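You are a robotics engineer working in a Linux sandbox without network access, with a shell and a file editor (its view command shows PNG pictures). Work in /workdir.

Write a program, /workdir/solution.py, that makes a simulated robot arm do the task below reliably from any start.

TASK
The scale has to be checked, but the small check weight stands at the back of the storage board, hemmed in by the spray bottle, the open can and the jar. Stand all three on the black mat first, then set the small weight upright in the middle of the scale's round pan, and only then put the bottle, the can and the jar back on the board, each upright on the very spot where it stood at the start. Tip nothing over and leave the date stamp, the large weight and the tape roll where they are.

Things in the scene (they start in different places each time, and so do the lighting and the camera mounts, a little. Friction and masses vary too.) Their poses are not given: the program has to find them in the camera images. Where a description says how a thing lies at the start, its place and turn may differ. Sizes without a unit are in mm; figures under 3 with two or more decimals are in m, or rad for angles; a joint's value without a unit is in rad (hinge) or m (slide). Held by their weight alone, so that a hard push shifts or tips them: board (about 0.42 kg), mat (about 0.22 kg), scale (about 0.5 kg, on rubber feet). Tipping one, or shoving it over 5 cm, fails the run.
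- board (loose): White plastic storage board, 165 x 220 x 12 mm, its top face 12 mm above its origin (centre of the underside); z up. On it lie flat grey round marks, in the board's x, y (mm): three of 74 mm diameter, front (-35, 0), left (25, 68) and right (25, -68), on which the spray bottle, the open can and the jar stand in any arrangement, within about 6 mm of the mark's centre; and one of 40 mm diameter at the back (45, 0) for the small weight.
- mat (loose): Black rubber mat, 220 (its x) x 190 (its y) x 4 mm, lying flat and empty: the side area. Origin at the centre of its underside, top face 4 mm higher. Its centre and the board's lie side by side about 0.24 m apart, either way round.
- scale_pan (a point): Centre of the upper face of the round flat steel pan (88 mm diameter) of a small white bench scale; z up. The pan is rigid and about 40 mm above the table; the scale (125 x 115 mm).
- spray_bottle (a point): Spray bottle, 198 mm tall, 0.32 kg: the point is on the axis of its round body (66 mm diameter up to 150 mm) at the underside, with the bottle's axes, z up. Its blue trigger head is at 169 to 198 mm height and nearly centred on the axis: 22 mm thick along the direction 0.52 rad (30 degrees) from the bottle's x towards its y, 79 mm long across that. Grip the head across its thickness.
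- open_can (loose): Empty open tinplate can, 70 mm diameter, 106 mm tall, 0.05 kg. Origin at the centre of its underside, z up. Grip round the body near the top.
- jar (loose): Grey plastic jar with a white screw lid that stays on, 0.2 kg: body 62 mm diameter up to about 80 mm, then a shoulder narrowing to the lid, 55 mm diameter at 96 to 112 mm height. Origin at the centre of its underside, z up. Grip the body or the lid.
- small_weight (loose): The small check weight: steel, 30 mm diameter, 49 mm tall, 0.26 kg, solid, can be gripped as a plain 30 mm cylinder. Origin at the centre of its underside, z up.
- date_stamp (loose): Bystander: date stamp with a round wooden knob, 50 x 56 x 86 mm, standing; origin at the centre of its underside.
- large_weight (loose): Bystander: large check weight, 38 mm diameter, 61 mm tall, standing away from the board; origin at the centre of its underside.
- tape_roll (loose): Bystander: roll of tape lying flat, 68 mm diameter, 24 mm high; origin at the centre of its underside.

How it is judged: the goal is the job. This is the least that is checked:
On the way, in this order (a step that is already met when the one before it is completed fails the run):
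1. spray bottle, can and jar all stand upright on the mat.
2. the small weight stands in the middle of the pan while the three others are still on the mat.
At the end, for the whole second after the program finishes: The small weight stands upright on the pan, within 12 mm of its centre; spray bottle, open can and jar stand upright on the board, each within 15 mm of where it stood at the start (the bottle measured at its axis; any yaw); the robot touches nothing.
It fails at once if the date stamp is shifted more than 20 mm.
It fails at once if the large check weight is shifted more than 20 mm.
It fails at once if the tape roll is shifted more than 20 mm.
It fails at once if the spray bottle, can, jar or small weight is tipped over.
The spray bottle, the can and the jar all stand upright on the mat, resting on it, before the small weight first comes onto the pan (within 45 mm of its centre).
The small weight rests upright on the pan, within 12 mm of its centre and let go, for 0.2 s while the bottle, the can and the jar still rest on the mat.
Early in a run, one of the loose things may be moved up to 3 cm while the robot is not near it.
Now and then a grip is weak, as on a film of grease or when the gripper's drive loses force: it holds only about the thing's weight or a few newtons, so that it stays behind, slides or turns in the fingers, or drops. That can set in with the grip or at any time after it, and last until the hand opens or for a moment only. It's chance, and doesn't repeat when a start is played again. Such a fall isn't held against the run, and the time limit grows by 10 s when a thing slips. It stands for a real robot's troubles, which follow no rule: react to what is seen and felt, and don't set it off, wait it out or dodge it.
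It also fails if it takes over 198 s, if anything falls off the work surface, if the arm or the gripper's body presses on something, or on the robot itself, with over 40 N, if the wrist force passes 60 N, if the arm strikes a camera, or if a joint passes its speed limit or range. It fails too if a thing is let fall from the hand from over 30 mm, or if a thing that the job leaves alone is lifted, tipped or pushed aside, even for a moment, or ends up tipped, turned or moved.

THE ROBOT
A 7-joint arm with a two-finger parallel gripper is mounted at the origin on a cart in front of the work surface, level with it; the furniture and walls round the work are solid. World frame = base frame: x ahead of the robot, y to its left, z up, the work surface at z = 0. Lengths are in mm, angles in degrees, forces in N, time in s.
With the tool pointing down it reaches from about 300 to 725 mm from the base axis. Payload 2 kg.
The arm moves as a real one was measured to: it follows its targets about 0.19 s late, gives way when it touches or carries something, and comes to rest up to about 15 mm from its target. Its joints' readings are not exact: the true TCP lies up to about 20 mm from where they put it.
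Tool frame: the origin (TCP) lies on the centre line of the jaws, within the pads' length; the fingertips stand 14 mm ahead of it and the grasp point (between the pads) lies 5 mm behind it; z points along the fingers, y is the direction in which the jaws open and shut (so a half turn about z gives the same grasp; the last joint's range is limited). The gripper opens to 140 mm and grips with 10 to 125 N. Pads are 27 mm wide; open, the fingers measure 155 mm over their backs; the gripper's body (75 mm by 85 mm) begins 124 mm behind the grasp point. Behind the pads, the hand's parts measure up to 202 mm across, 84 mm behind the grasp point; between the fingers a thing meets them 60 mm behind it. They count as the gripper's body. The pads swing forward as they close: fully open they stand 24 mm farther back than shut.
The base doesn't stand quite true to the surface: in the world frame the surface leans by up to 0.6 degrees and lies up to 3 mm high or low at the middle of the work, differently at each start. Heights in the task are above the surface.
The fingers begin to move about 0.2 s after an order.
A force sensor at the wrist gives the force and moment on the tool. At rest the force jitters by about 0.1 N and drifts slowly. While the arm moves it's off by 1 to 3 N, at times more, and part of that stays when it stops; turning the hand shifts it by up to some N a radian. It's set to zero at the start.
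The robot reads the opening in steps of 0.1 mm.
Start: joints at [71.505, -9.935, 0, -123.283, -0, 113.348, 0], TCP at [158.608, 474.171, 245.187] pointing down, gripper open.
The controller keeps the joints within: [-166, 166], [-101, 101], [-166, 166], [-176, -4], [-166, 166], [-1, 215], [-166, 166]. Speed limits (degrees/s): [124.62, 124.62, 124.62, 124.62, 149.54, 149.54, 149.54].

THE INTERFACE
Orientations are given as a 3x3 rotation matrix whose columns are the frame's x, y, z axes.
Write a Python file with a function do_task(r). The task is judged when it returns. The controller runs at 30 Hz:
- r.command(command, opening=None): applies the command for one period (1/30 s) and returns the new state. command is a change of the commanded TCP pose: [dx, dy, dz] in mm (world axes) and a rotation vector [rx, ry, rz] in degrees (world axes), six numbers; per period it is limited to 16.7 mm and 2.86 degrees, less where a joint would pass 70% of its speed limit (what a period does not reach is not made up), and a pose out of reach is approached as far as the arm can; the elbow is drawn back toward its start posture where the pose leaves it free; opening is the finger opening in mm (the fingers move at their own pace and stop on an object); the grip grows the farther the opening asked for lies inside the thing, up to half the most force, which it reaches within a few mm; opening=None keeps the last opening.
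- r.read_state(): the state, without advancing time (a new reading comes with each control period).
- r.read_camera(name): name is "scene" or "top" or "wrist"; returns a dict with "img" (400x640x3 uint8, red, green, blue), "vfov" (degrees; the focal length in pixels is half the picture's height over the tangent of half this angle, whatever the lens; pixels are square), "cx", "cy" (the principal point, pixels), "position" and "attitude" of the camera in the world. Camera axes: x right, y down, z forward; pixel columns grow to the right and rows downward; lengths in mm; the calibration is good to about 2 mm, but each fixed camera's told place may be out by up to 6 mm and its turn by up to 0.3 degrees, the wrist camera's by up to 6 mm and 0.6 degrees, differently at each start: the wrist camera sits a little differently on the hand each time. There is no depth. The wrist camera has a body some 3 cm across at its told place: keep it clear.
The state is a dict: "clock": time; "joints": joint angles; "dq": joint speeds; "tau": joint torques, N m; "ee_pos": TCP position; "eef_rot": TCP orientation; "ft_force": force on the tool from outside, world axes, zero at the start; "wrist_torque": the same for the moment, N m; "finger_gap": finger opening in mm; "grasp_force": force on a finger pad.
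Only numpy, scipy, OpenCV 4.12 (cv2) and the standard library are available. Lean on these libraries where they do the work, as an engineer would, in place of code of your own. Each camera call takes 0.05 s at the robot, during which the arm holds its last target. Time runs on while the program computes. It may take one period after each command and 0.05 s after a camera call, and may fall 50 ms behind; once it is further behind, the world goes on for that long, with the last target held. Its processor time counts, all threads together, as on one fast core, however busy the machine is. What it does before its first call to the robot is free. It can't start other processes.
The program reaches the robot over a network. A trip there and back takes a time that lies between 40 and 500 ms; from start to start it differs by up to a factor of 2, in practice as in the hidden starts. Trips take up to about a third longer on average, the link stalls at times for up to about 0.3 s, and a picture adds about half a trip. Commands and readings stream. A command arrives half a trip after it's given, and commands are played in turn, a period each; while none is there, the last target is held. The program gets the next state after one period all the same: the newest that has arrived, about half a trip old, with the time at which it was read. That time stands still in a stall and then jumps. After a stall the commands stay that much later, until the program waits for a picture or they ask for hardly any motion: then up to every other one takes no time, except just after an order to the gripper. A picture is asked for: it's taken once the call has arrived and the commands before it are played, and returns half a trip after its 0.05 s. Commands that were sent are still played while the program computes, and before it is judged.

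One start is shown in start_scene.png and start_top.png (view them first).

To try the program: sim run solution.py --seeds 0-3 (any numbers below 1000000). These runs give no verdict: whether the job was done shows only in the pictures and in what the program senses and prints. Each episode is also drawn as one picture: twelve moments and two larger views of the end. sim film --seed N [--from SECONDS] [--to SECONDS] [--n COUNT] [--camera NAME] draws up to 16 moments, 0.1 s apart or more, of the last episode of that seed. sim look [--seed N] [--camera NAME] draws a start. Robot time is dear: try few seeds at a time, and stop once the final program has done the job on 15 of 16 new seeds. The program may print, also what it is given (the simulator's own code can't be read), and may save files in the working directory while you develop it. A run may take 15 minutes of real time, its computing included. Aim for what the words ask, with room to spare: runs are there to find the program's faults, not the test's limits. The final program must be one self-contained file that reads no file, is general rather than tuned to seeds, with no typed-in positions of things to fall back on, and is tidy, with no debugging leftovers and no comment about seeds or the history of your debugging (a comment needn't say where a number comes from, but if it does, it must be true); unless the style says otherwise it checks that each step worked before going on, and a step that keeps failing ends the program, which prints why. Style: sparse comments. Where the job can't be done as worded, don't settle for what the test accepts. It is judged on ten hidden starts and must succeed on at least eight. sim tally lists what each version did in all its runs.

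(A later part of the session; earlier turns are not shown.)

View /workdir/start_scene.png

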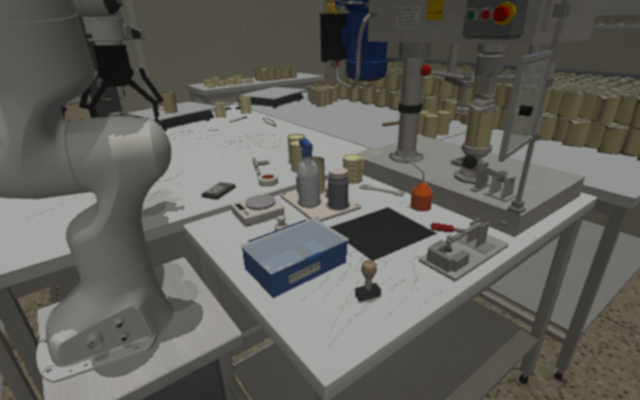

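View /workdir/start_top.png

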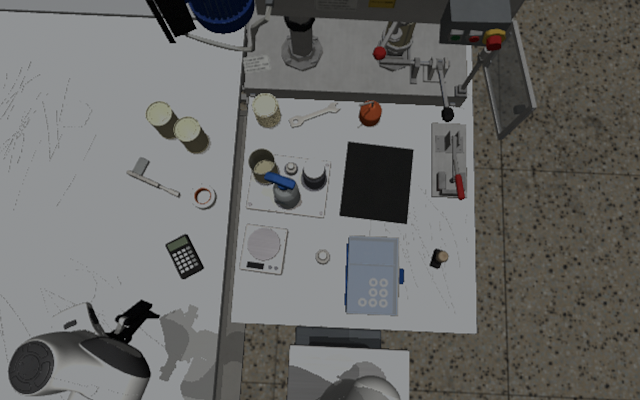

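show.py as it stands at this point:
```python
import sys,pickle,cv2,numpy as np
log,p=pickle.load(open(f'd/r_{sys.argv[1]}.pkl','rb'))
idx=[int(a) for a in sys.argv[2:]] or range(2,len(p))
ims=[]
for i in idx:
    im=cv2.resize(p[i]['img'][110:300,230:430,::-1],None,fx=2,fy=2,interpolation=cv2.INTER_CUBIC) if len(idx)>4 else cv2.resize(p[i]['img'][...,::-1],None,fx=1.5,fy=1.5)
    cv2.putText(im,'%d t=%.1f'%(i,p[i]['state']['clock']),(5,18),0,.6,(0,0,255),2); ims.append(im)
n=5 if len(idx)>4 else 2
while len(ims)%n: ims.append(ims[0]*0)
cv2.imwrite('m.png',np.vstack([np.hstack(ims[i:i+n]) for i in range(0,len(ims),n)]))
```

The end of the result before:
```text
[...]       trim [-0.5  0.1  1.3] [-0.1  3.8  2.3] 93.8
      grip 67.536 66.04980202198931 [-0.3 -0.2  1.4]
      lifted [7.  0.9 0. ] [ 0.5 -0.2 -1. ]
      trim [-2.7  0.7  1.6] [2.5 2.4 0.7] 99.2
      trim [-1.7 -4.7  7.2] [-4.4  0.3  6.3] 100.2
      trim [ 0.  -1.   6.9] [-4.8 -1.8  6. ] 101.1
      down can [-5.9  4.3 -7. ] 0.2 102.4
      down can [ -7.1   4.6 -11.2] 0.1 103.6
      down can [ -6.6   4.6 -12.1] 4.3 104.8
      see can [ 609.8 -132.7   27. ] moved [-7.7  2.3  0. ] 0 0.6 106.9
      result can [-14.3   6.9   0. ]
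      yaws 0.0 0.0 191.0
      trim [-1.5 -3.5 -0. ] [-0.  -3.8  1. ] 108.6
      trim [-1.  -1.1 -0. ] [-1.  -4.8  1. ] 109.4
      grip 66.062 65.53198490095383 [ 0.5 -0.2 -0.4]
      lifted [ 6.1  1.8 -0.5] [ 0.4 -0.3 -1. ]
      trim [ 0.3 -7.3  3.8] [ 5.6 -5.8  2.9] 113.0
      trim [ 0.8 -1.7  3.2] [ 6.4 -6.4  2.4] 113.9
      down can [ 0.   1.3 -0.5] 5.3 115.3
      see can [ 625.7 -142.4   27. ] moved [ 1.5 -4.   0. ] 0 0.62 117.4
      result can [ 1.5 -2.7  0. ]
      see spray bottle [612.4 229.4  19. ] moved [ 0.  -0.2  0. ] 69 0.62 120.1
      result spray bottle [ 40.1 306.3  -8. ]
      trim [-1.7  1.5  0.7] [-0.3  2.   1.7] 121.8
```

```bash
cd /workdir; awk '/^seed 11: /,/^seed 5 drawn/' o2.txt | grep -v "  mat " | cut -c1-200; sim film --seed 11 --from 90 --to 97.4 --n 8; sim film --seed 12 --from 52 --to 56 --n 12;sim film --seed 5 --from 1 --to 18 --n 12
```

View /workdir/pics/film_17_11.png

View /workdir/pics/film_17_12.png

View /workdir/pics/film_17_5.png

```text
seed 11: stopped at 97.44 s: the arm or the gripper's body pressed on something with over 40 N (gripper body/arm wrist3 on can_seamer_c11) (97.44 s, 1.42 s of it while the program computed)
  peaks (forces smoothed over 0.04 s; joint_speed as a share of its limit): {'wrist_N': 41.94, 'joint_speed': 0.47}
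  printed:
    fingers [-0.3  5.8 -1. ] -0.3 1.0
       spray bottle [630.2  85.3  12. ] 63 0.98
       can [576.5 161.7  12. ] 0 0.72
       jar [641.7 224.5  12. ] 0 0.78
       spray bottle [645.   77.5  22.2] 64 0.57
       can [598.2 157.4  22.2] 0 0.72
       jar [661.8 218.2  22.2] 0 0.93
      see spray bottle [645.8  77.8  22.2] moved [0.7 0.2 0. ] 64 0.47 8.0
      result spray bottle [-31. 236.   8.]
      trim [-0.2 -6.4  0.3] [ 1.3 -6.2  1.3] 9.6
      trim [-0.9 -0.6  0.3] [ 0.4 -5.8  1.3] 10.4
      grip 18.492 64.24880363338161 [0.1 0.1 1.5]
      lifted [2.4 1.8 0.4] [ 0.4  0.1 -2.7]
      trim [ 6.2 -2.8  5.8] [ 8.3 -1.3 10.8] 15.5
      trim [-1.5 -1.6  3.5] [ 7.9 -2.   8.4] 16.3
      down spray bottle [0.2 4.  1.5] 7.5 17.8
      see spray bottle [ 681.  -156.1   14.2] moved [ 4.  -1.9  0. ] 66 0.48 20.0
      result spray bottle [5.5 7.6 0. ]
      yaws 22.5 -7.5 34.0
      see can [596.2 157.4  22.2] moved [-2.   0.1  0. ] 0 0.65 22.6
      result can [ 19.1 301.6   8. ]
      yaws 22.5 -7.5 34.0
      trim [ 0.1 -2.  -0.1] [ 1.6 -1.7  0.9] 24.2
      grip 66.464 65.53280165488104 [-0.8 -0.4 -0.5]
      lifted [ 4.8  3.  -0.4] [-0.1  0.2  0. ]
      trim [-1.9  3.   2.6] [3.  3.9 1.8] 29.4
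      down can [ 1.2 -0.4 -0.1] 7.1 30.7
      see can [ 579.6 -148.5   14.2] moved [ 1.2 -3.9  0. ] 0 0.58 32.9
      result can [6.2 3.2 0. ]
      yaws 0.0 -82.5 30.0
      see jar [661.  219.8  22.2] moved [-0.8  1.6  0. ] 0 0.8 36.0
      result jar [ 15.3 275.8   8. ]
      yaws 0.0 -75.0 34.0
      trim [-1.2  3.1  0.4] [0.3 3.5 1.4] 37.6
      trim [-0.6  1.1  0.6] [-0.4  4.9  1.6] 38.4
      grip 51.054 63.37733253836632 [-0.1  0.4  1.8]
      lifted [ 5.5 -2.4 -0.3] [-0.5  0.1 -1.7]
      trim [2.  1.1 3.4] [6.  3.1 5.8] 43.7
      down jar [-2.1  3.1 -0.4] 10.1 45.1
      see jar [645.9 -52.9  14.2] moved [ 2.2 -0.2  0. ] 0 1.0 47.4
      result jar [ 1.7 11.   0. ]
    shifts [array([15.6, -7.5, 10.2]), array([19.7, -4.2, 10.2]), array([19.3, -4.7, 10.2])]
      yaws 0.0 0.0 80.0
      see small weight [672.7 152.3  22.2] moved [-2.  6.  0.] 0 0.67 50.4
      result small weight [277.1 -13.8 -28. ]
      yaws 0.0 0.0 86.0
      trim [-0.5  2.8  0.2] [1.  3.1 1.2] 52.1
      grip 27.068 63.552084267139435 [-0.3  0.2  1.7]
      lifted [ 4.7 -4.9 -2. ] [-0.3  0.1 -2.1]
      pan [396.  171.3  10.2] [0.4 5.2 0. ] 0.49
      trim [-3.5  6.4  0.4] [2.2 6.5 4. ] 59.0
      trim [-1.   0.2  0.4] [1.8 5.8 3.9] 59.9
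      down small weight [-0.7 -0.6 -3.9] 6.9 61.4
      see small weight [395.6 170.2  50.2] moved [ 0.3 -0.5  0. ] 0 0.7 63.4
      pan [393.7 171.3  10.2] [-2.3 -0.   0. ] 0.62
      result small weight [ 1.9 -1.   0. ]
      yaws -75.0 0.0 35.0
      see jar [645.8 -52.8  14.2] moved [-0.   0.2  0. ] 0 1.0 66.5
      result jar [ -15.2 -272.5   -8. ]
      yaws -75.0 0.0 35.0
      trim [0.9 2.  0.7] [2.4 1.9 1.7] 68.2
      grip 51.188 63.57773154973984 [-0.5  0.2  2. ]
      lifted [4.2 2.6 0.1] [-0.2 -0.1 -1.8]
      trim [1.6 5.5 3.6] [6.9 3.4 6.1] 73.3
      trim [-0.8  6.1  2.5] [6.8 7.1 4.9] 74.1
      trim [-0.9  1.8  2.7] [6.2 7.7 5.2] 74.9
      down jar [-0.5 -2.7  0.1] 8.1 76.3
      see jar [660.7 221.8  22.2] moved [0.2 4.7 0. ] 0 0.8 78.4
      result jar [-0.3  2.   0. ]
      yaws -15.0 22.5 35.0
      see can [ 579.7 -148.3   14.2] moved [0.2 0.2 0. ] 0 0.62 81.5
      result can [ -16.5 -305.7   -8. ]
      yaws -15.0 22.5 35.0
      trim [ 0.4  3.3 -0.1] [1.8 3.  0.9] 83.1
      trim [-0.9 -1.5  0.2] [1.  1.8 1.2] 83.9
      grip 66.464 65.552667288066 [ 0.2 -0.  -0.2]
      lifted [ 6.2  1.7 -0.1] [-0.2 -0.  -0.7]
      trim [1.8 0.6 3.5] [ 7.  -0.7  2.6] 89.2
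      down can [ 0.3 -2.2 -1.8] 5.0 90.6
      see can [598.7 156.3  22.2] moved [2.2 1.1 0. ] 0 0.67 92.7
      result can [ 2.5 -1.1  0. ]
      see spray bottle [ 679.4 -156.2   14.2] moved [-1.6 -0.1  0. ] 64 0.45 95.2
      result spray bottle [  33.6 -234.    -8. ]
      resync [-15.19270487  -5.35949917  -5.830638  ]
      trim [ 15.6   4.3 -32.8] [ 17.    3.9 -31.8] 96.8
seed 12: ran (62.66 s, 1.54 s of it while the program computed)
  peaks (forces smoothed over 0.04 s; joint_speed as a share of its limit): {'wrist_N': 8.39, 'joint_speed': 0.4}
  printed:
    fingers [ 0.8 -1.4  4.8] -0.14 1.0
       spray bottle [597.9  12.6  12. ] 82 0.97
       can [ 588.6 -132.    12. ] 0 0.64
       jar [538.2 -56.6  12. ] 0 0.87
       spray bottle [6.044e+02 5.000e-01 2.500e+01] 82 0.85
       can [ 596.8 -146.4   25. ] 0 0.71
       jar [547.2 -70.6  25. ] 0 0.64
      see spray bottle [607.6   0.9  25. ] moved [ 3.2  0.3 -0. ] 83 0.82 8.3
      result spray bottle [ -48.2 -229.2    8. ]
      trim [-0.5 -6.1  0.2] [ 1.  -6.1  1.2] 9.9
      trim [-0.6 -0.2  0.2] [ 0.5 -5.4  1.2] 10.7
      grip 18.626 64.1324786065934 [-0.5  0.1 -0.2]
      lifted [ 3.1  0.2 -0.8] [-0.1  0.2 -3.7]
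      trim [ 2.2 -2.8  3.8] [ 4.  -1.5  8.7] 15.8
      down spray bottle [-1.9 -0.2  0.3] 10.2 17.3
      see spray bottle [653.2 228.3  17. ] moved [-0.7 -1.5  0. ] 82 0.57 19.4
      result spray bottle [-2.9 -0.9  0. ]
      yaws -30.0 7.5 30.0
      see jar [545.2 -68.   25. ] moved [-2.   2.6  0. ] 0 0.73 22.5
      result jar [  -1.8 -304.4    8. ]
      yaws -30.0 7.5 34.0
      trim [ 0.2  3.  -0.3] [1.7 2.9 0.7] 24.1
      trim [-0.4 -1.7 -0.2] [1.4 1.8 0.8] 24.9
      grip 50.92 64.88850116729736 [-2.5  0.4  6.6]
      lifted [6.2 1.1 0.2] [-0.   0.3 -1.4]
      trim [ 1.7 -0.1  2.1] [ 6.3 -0.3  4.5] 30.4
      down jar [ 0.2 -1.9 -0.8] 8.9 31.8
      see jar [548.7 235.6  17. ] moved [1.4 1.2 0. ] 0 1.0 34.4
      result jar [ -0.9 -10.8   0. ]
      yaws 0.0 75.0 27.0
      see can [ 594.9 -145.1   25. ] moved [-1.9  1.3  0. ] 0 0.84 37.5
      result can [   2.9 -278.3    8. ]
      yaws 0.0 67.5 35.0
      trim [-0.1  2.  -1.1] [ 1.4  1.6 -0.1] 39.2
      grip 66.33 65.244247351784 [ 0.1  0.3 -0.1]
      lifted [ 7.   0.2 -0.5] [-0.5  0.5 -0.2]
      trim [ 0.2 -1.8  3.4] [ 5.1 -2.6  2.5] 44.6
      down can [ 0.4  0.2 -1.7] 6.2 45.9
      see can [594.8 135.   17. ] moved [2.4 1.7 0. ] 0 0.53 48.1
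      result can [2.8 1.9 0. ]
    shifts [array([  9.7, -11.8,  13. ]), array([  6.3, -13.2,  13. ]), array([  7.1, -11.4,  13. ])]
      yaws 0.0 0.0 90.0
      see small weight [621.4 -76.5  25. ] moved [-1.3 -2.2  0. ] 0 0.33 51.2
      result small weight [215.8 189.6 -28. ]
      yaws 0.0 0.0 92.0
      trim [0.1 2.7 0. ] [1.6 2.5 1. ] 53.0
      grip 17.956 0.0 [-0.4  0.1  0.2]
    the small weight is not in the hand at 54 s
      refind Found(place=array([608.60144671, -91.83208899,  85.02091676]), yaw=np.float64(0.0), share=np.float32(0.62970483)) [621.40638711 -76.46424457  25.02091676]
      refind Found(place=array([612.43043563, -72.32759958,  85.02091676]), yaw=np.float64(0.0), share=np.float32(0.53333336)) [621.40638711 -76.46424457  25.02091676]
      crossed [628.61881297 -82.15486073  -9.95147219] 25.020916762811787
    stopped: the small weight slipped and is not to be seen standing
    CHECK T=58 [(0.0, 0.0), (30.0, 1.0), (20.0, 0.12)] weight 43.3 0.35
    TAG 45282
seed 5 drawn, picture: /workdir/pics/film_17_5.png
picture: /workdir/pics/part_0_11.png
picture: /workdir/pics/part_1_12.png
picture: /workdir/pics/part_2_5.png
```

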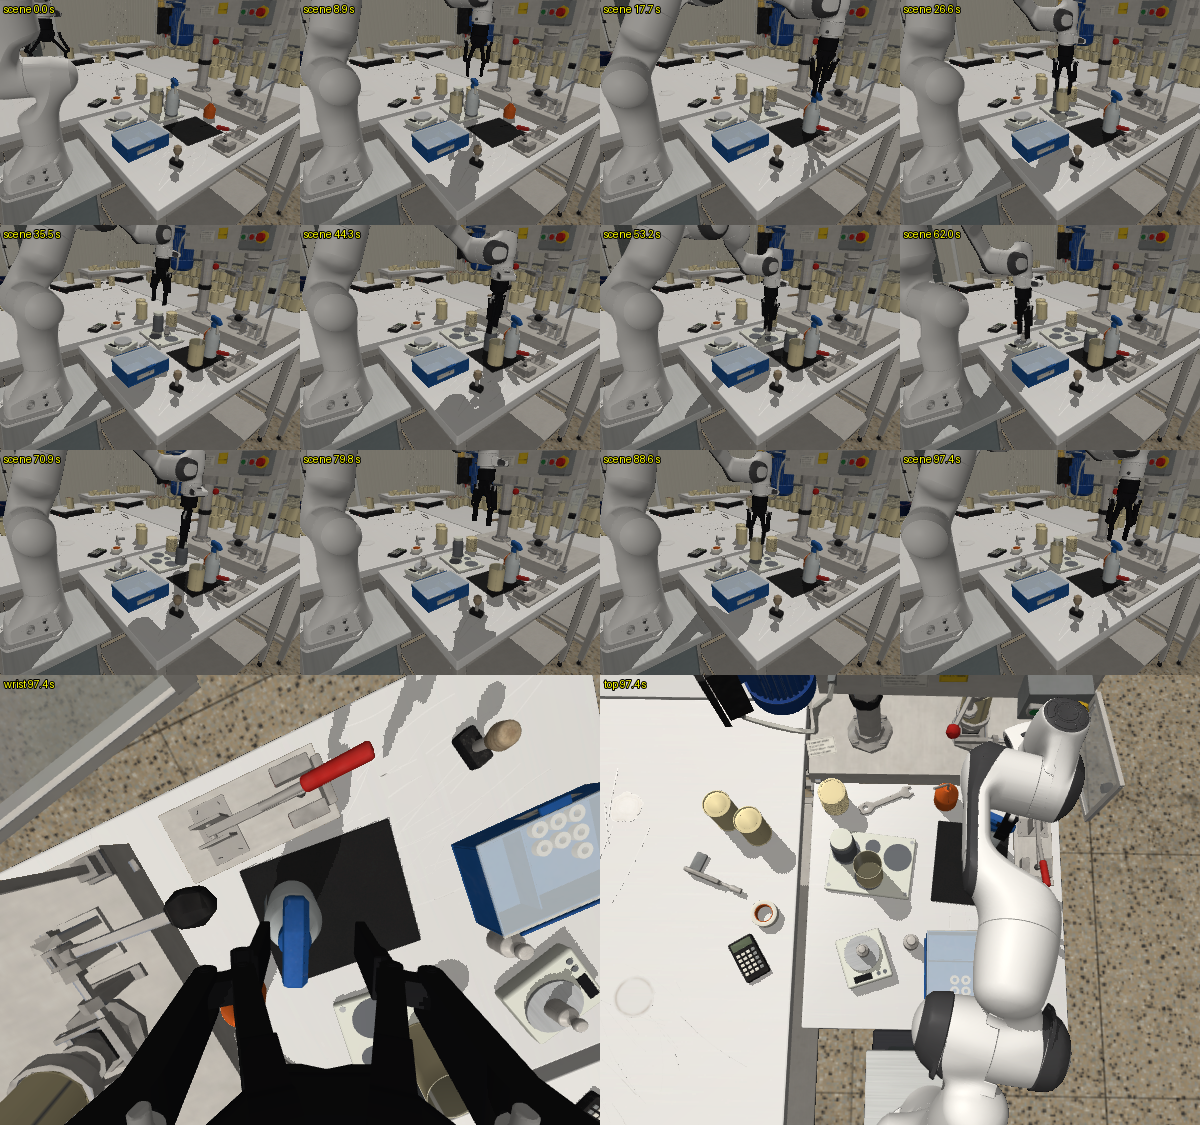

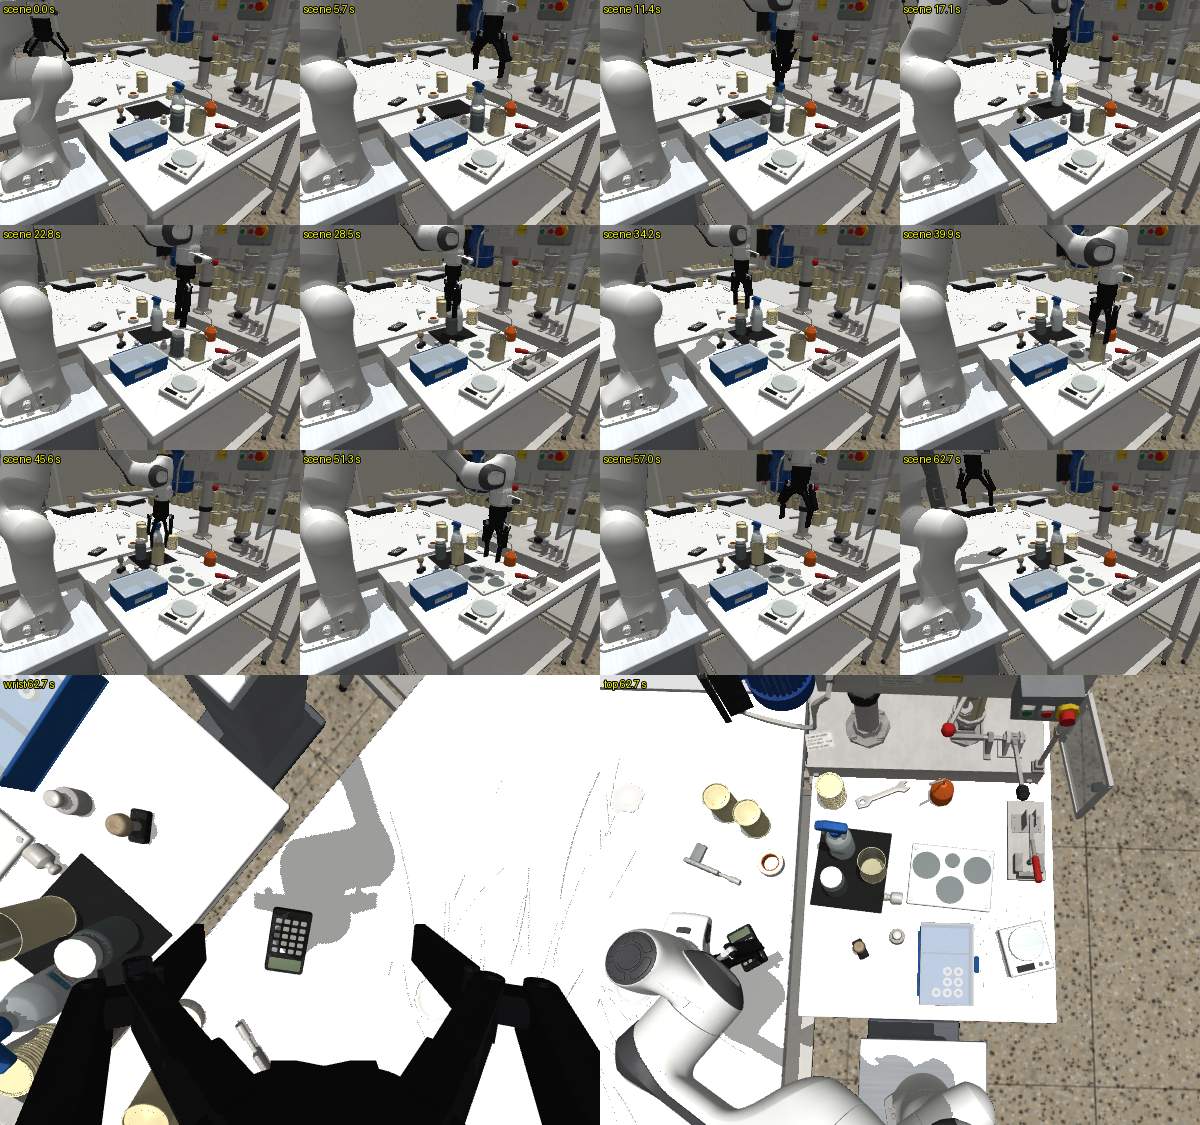

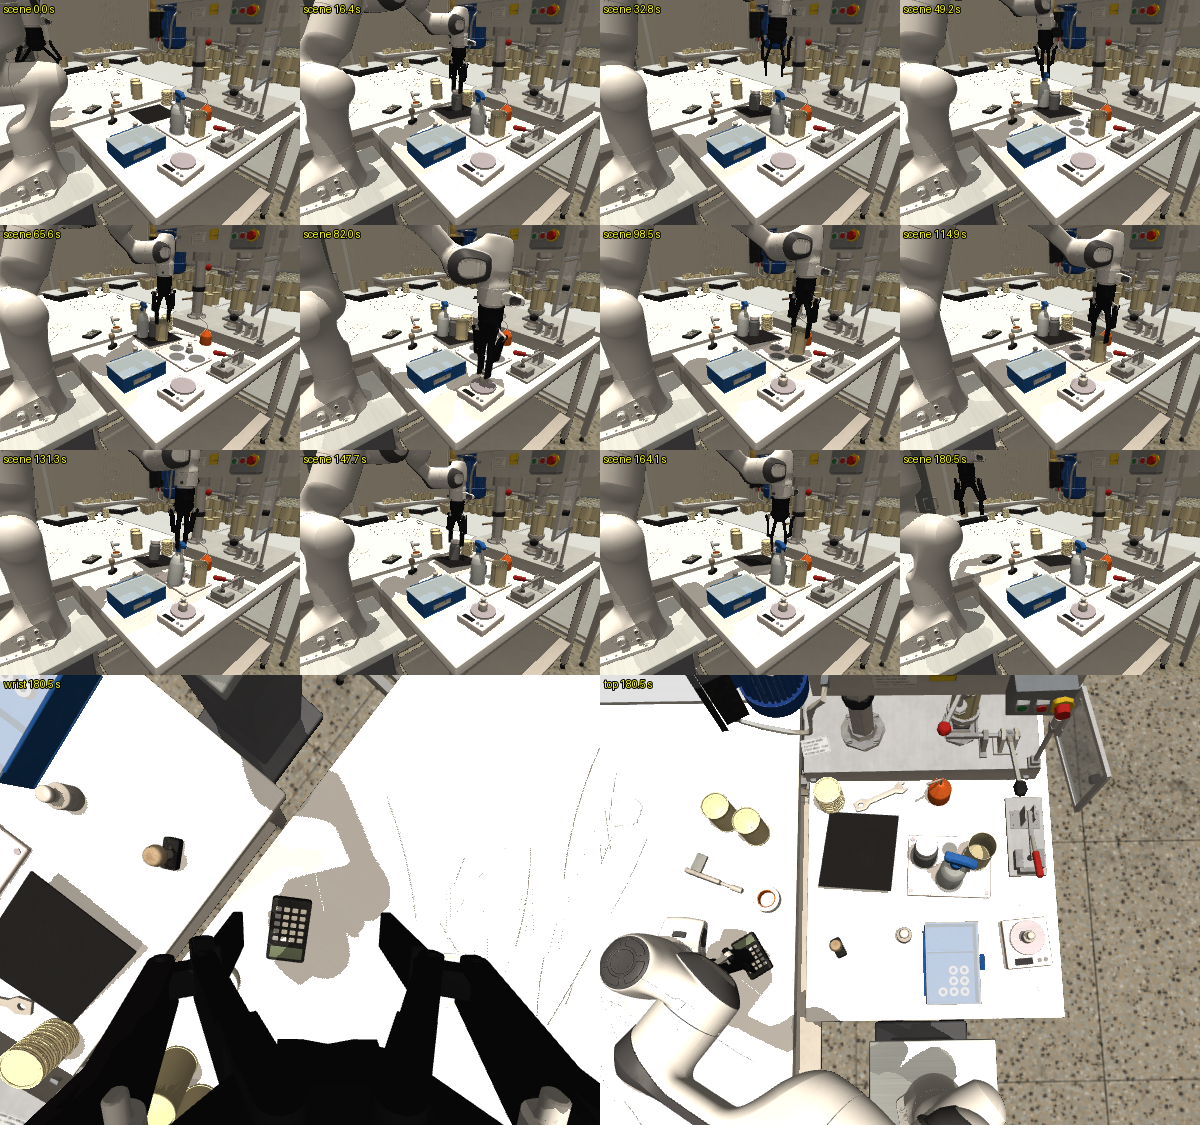

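```bash
cd /workdir; python3 show.py 45282 0 3 4 6; cp m.png m2.png; python3 show.py 49981 0 2 3 5; sim film --seed 12 --from 2 --to 30 --n 16 --camera top
```

View /workdir/m2.png

View /workdir/m.png

```text
picture: /workdir/pics/part_3_12.png
```

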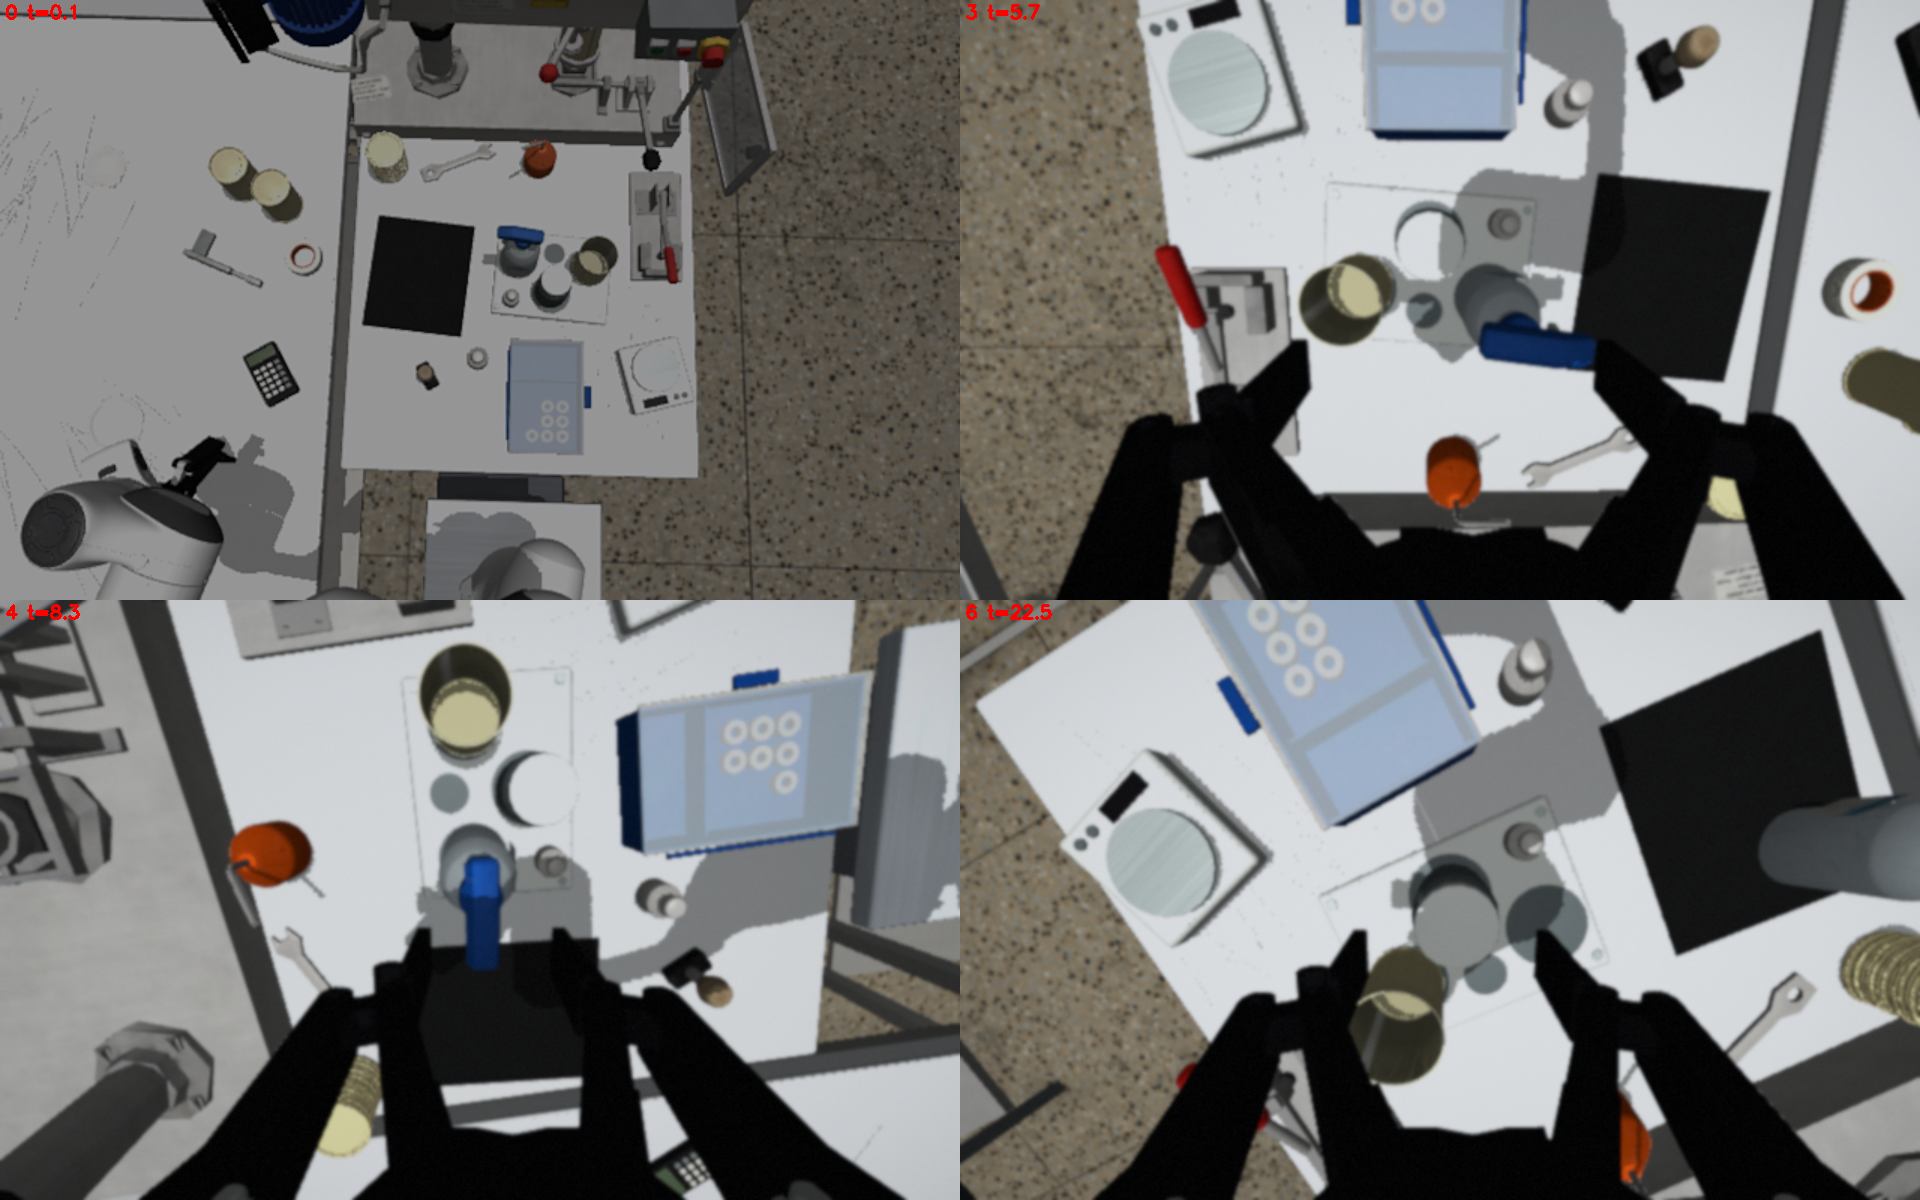

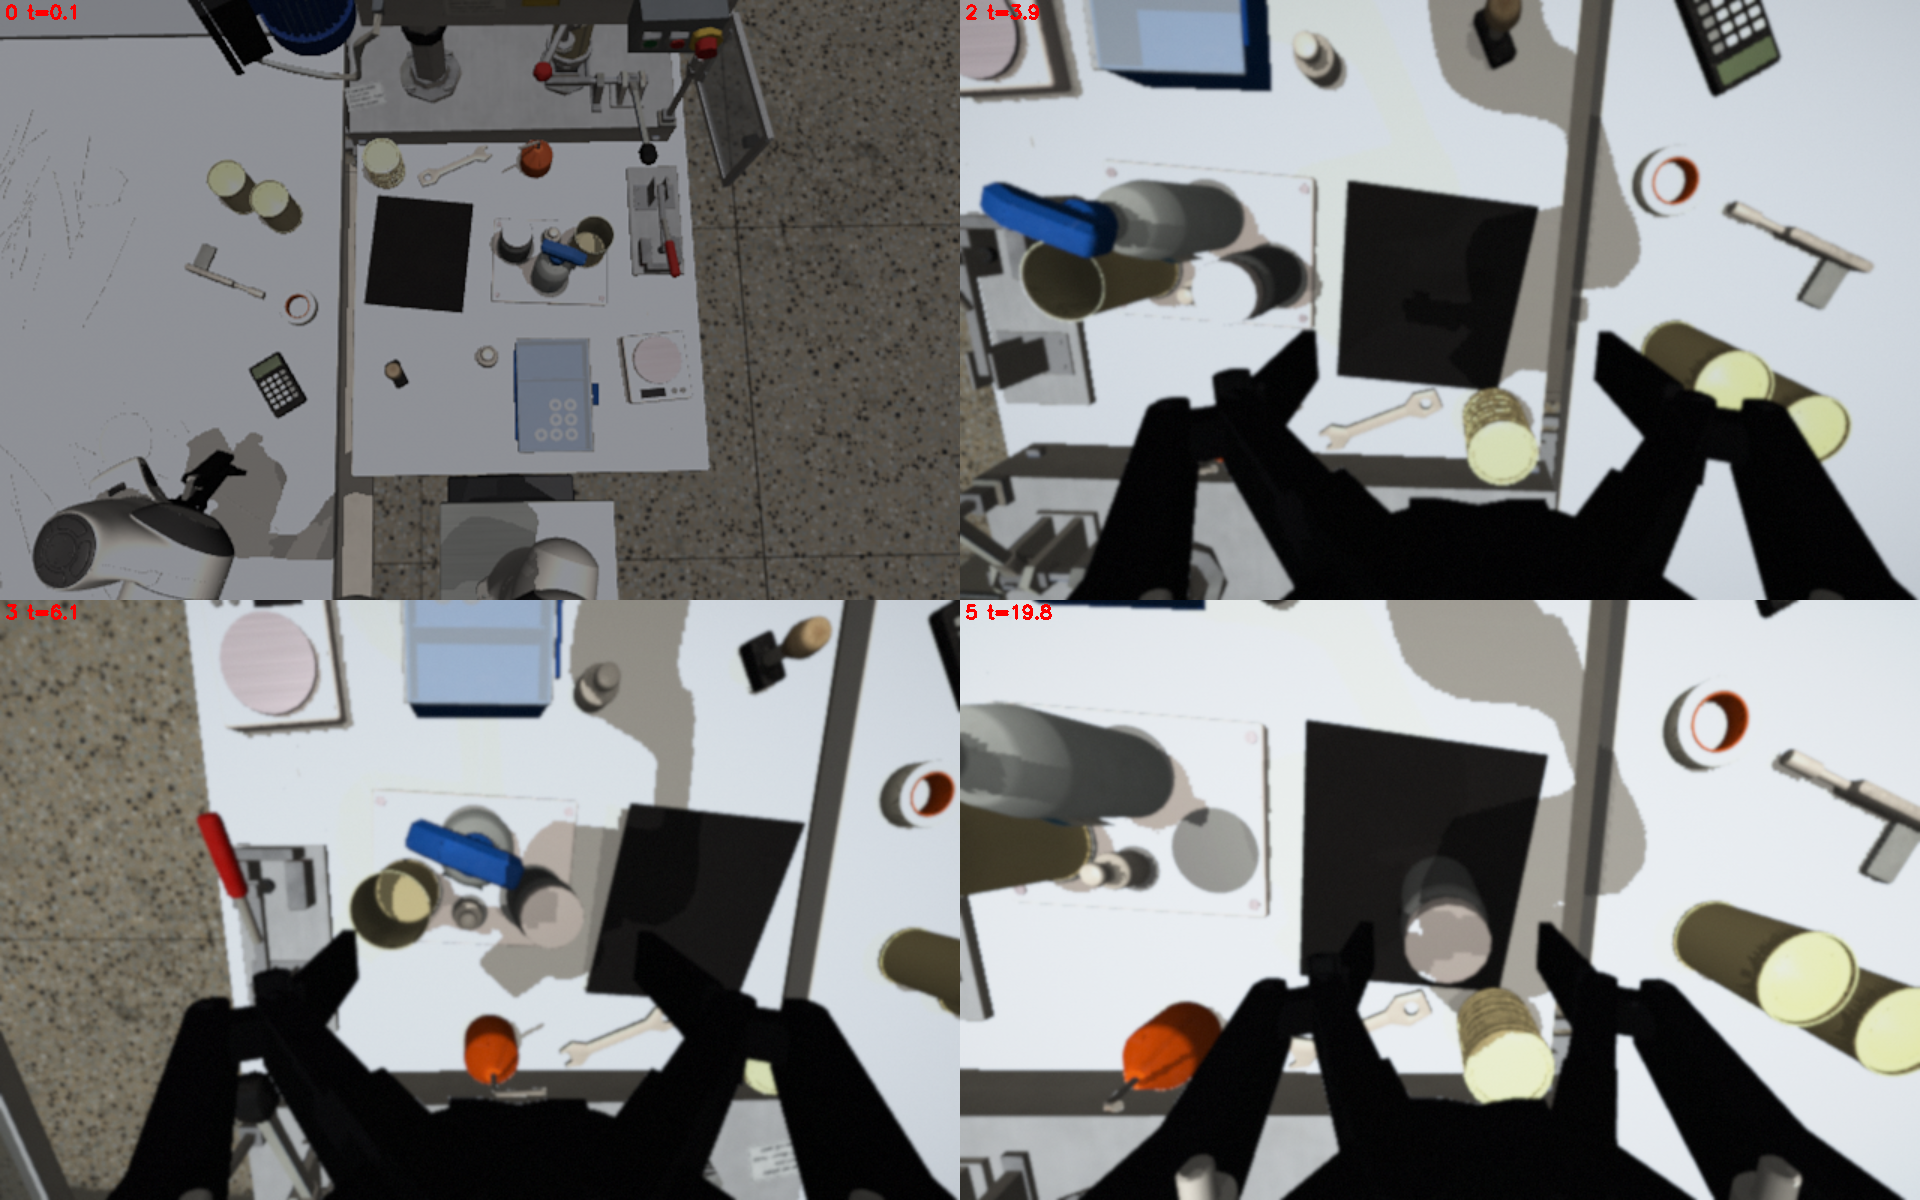

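```bash
cd /workdir; for s in $(seq 124 219); do f=$(sim look --seed $s --camera top | cut -d' ' -f2); mv $f L/top_$s.png; done; python3 -c "
import cv2,numpy as np
for k,n in ((124,'m.png'),(172,'m2.png')):
  c=[]
  for i in range(k,k+48):
    im=cv2.imread(f'L/top_{i}.png')[110:320,225:475].copy(); im=cv2.convertScaleAbs(im,alpha=1.35); cv2.putText(im,str(i),(0,205),0,.5,(0,0,255)); c.append(im)
  cv2.imwrite(n,np.vstack([np.hstack(c[i:i+8]) for i in range(0,48,8)]))"
```

View /workdir/m.png

View /workdir/m2.png

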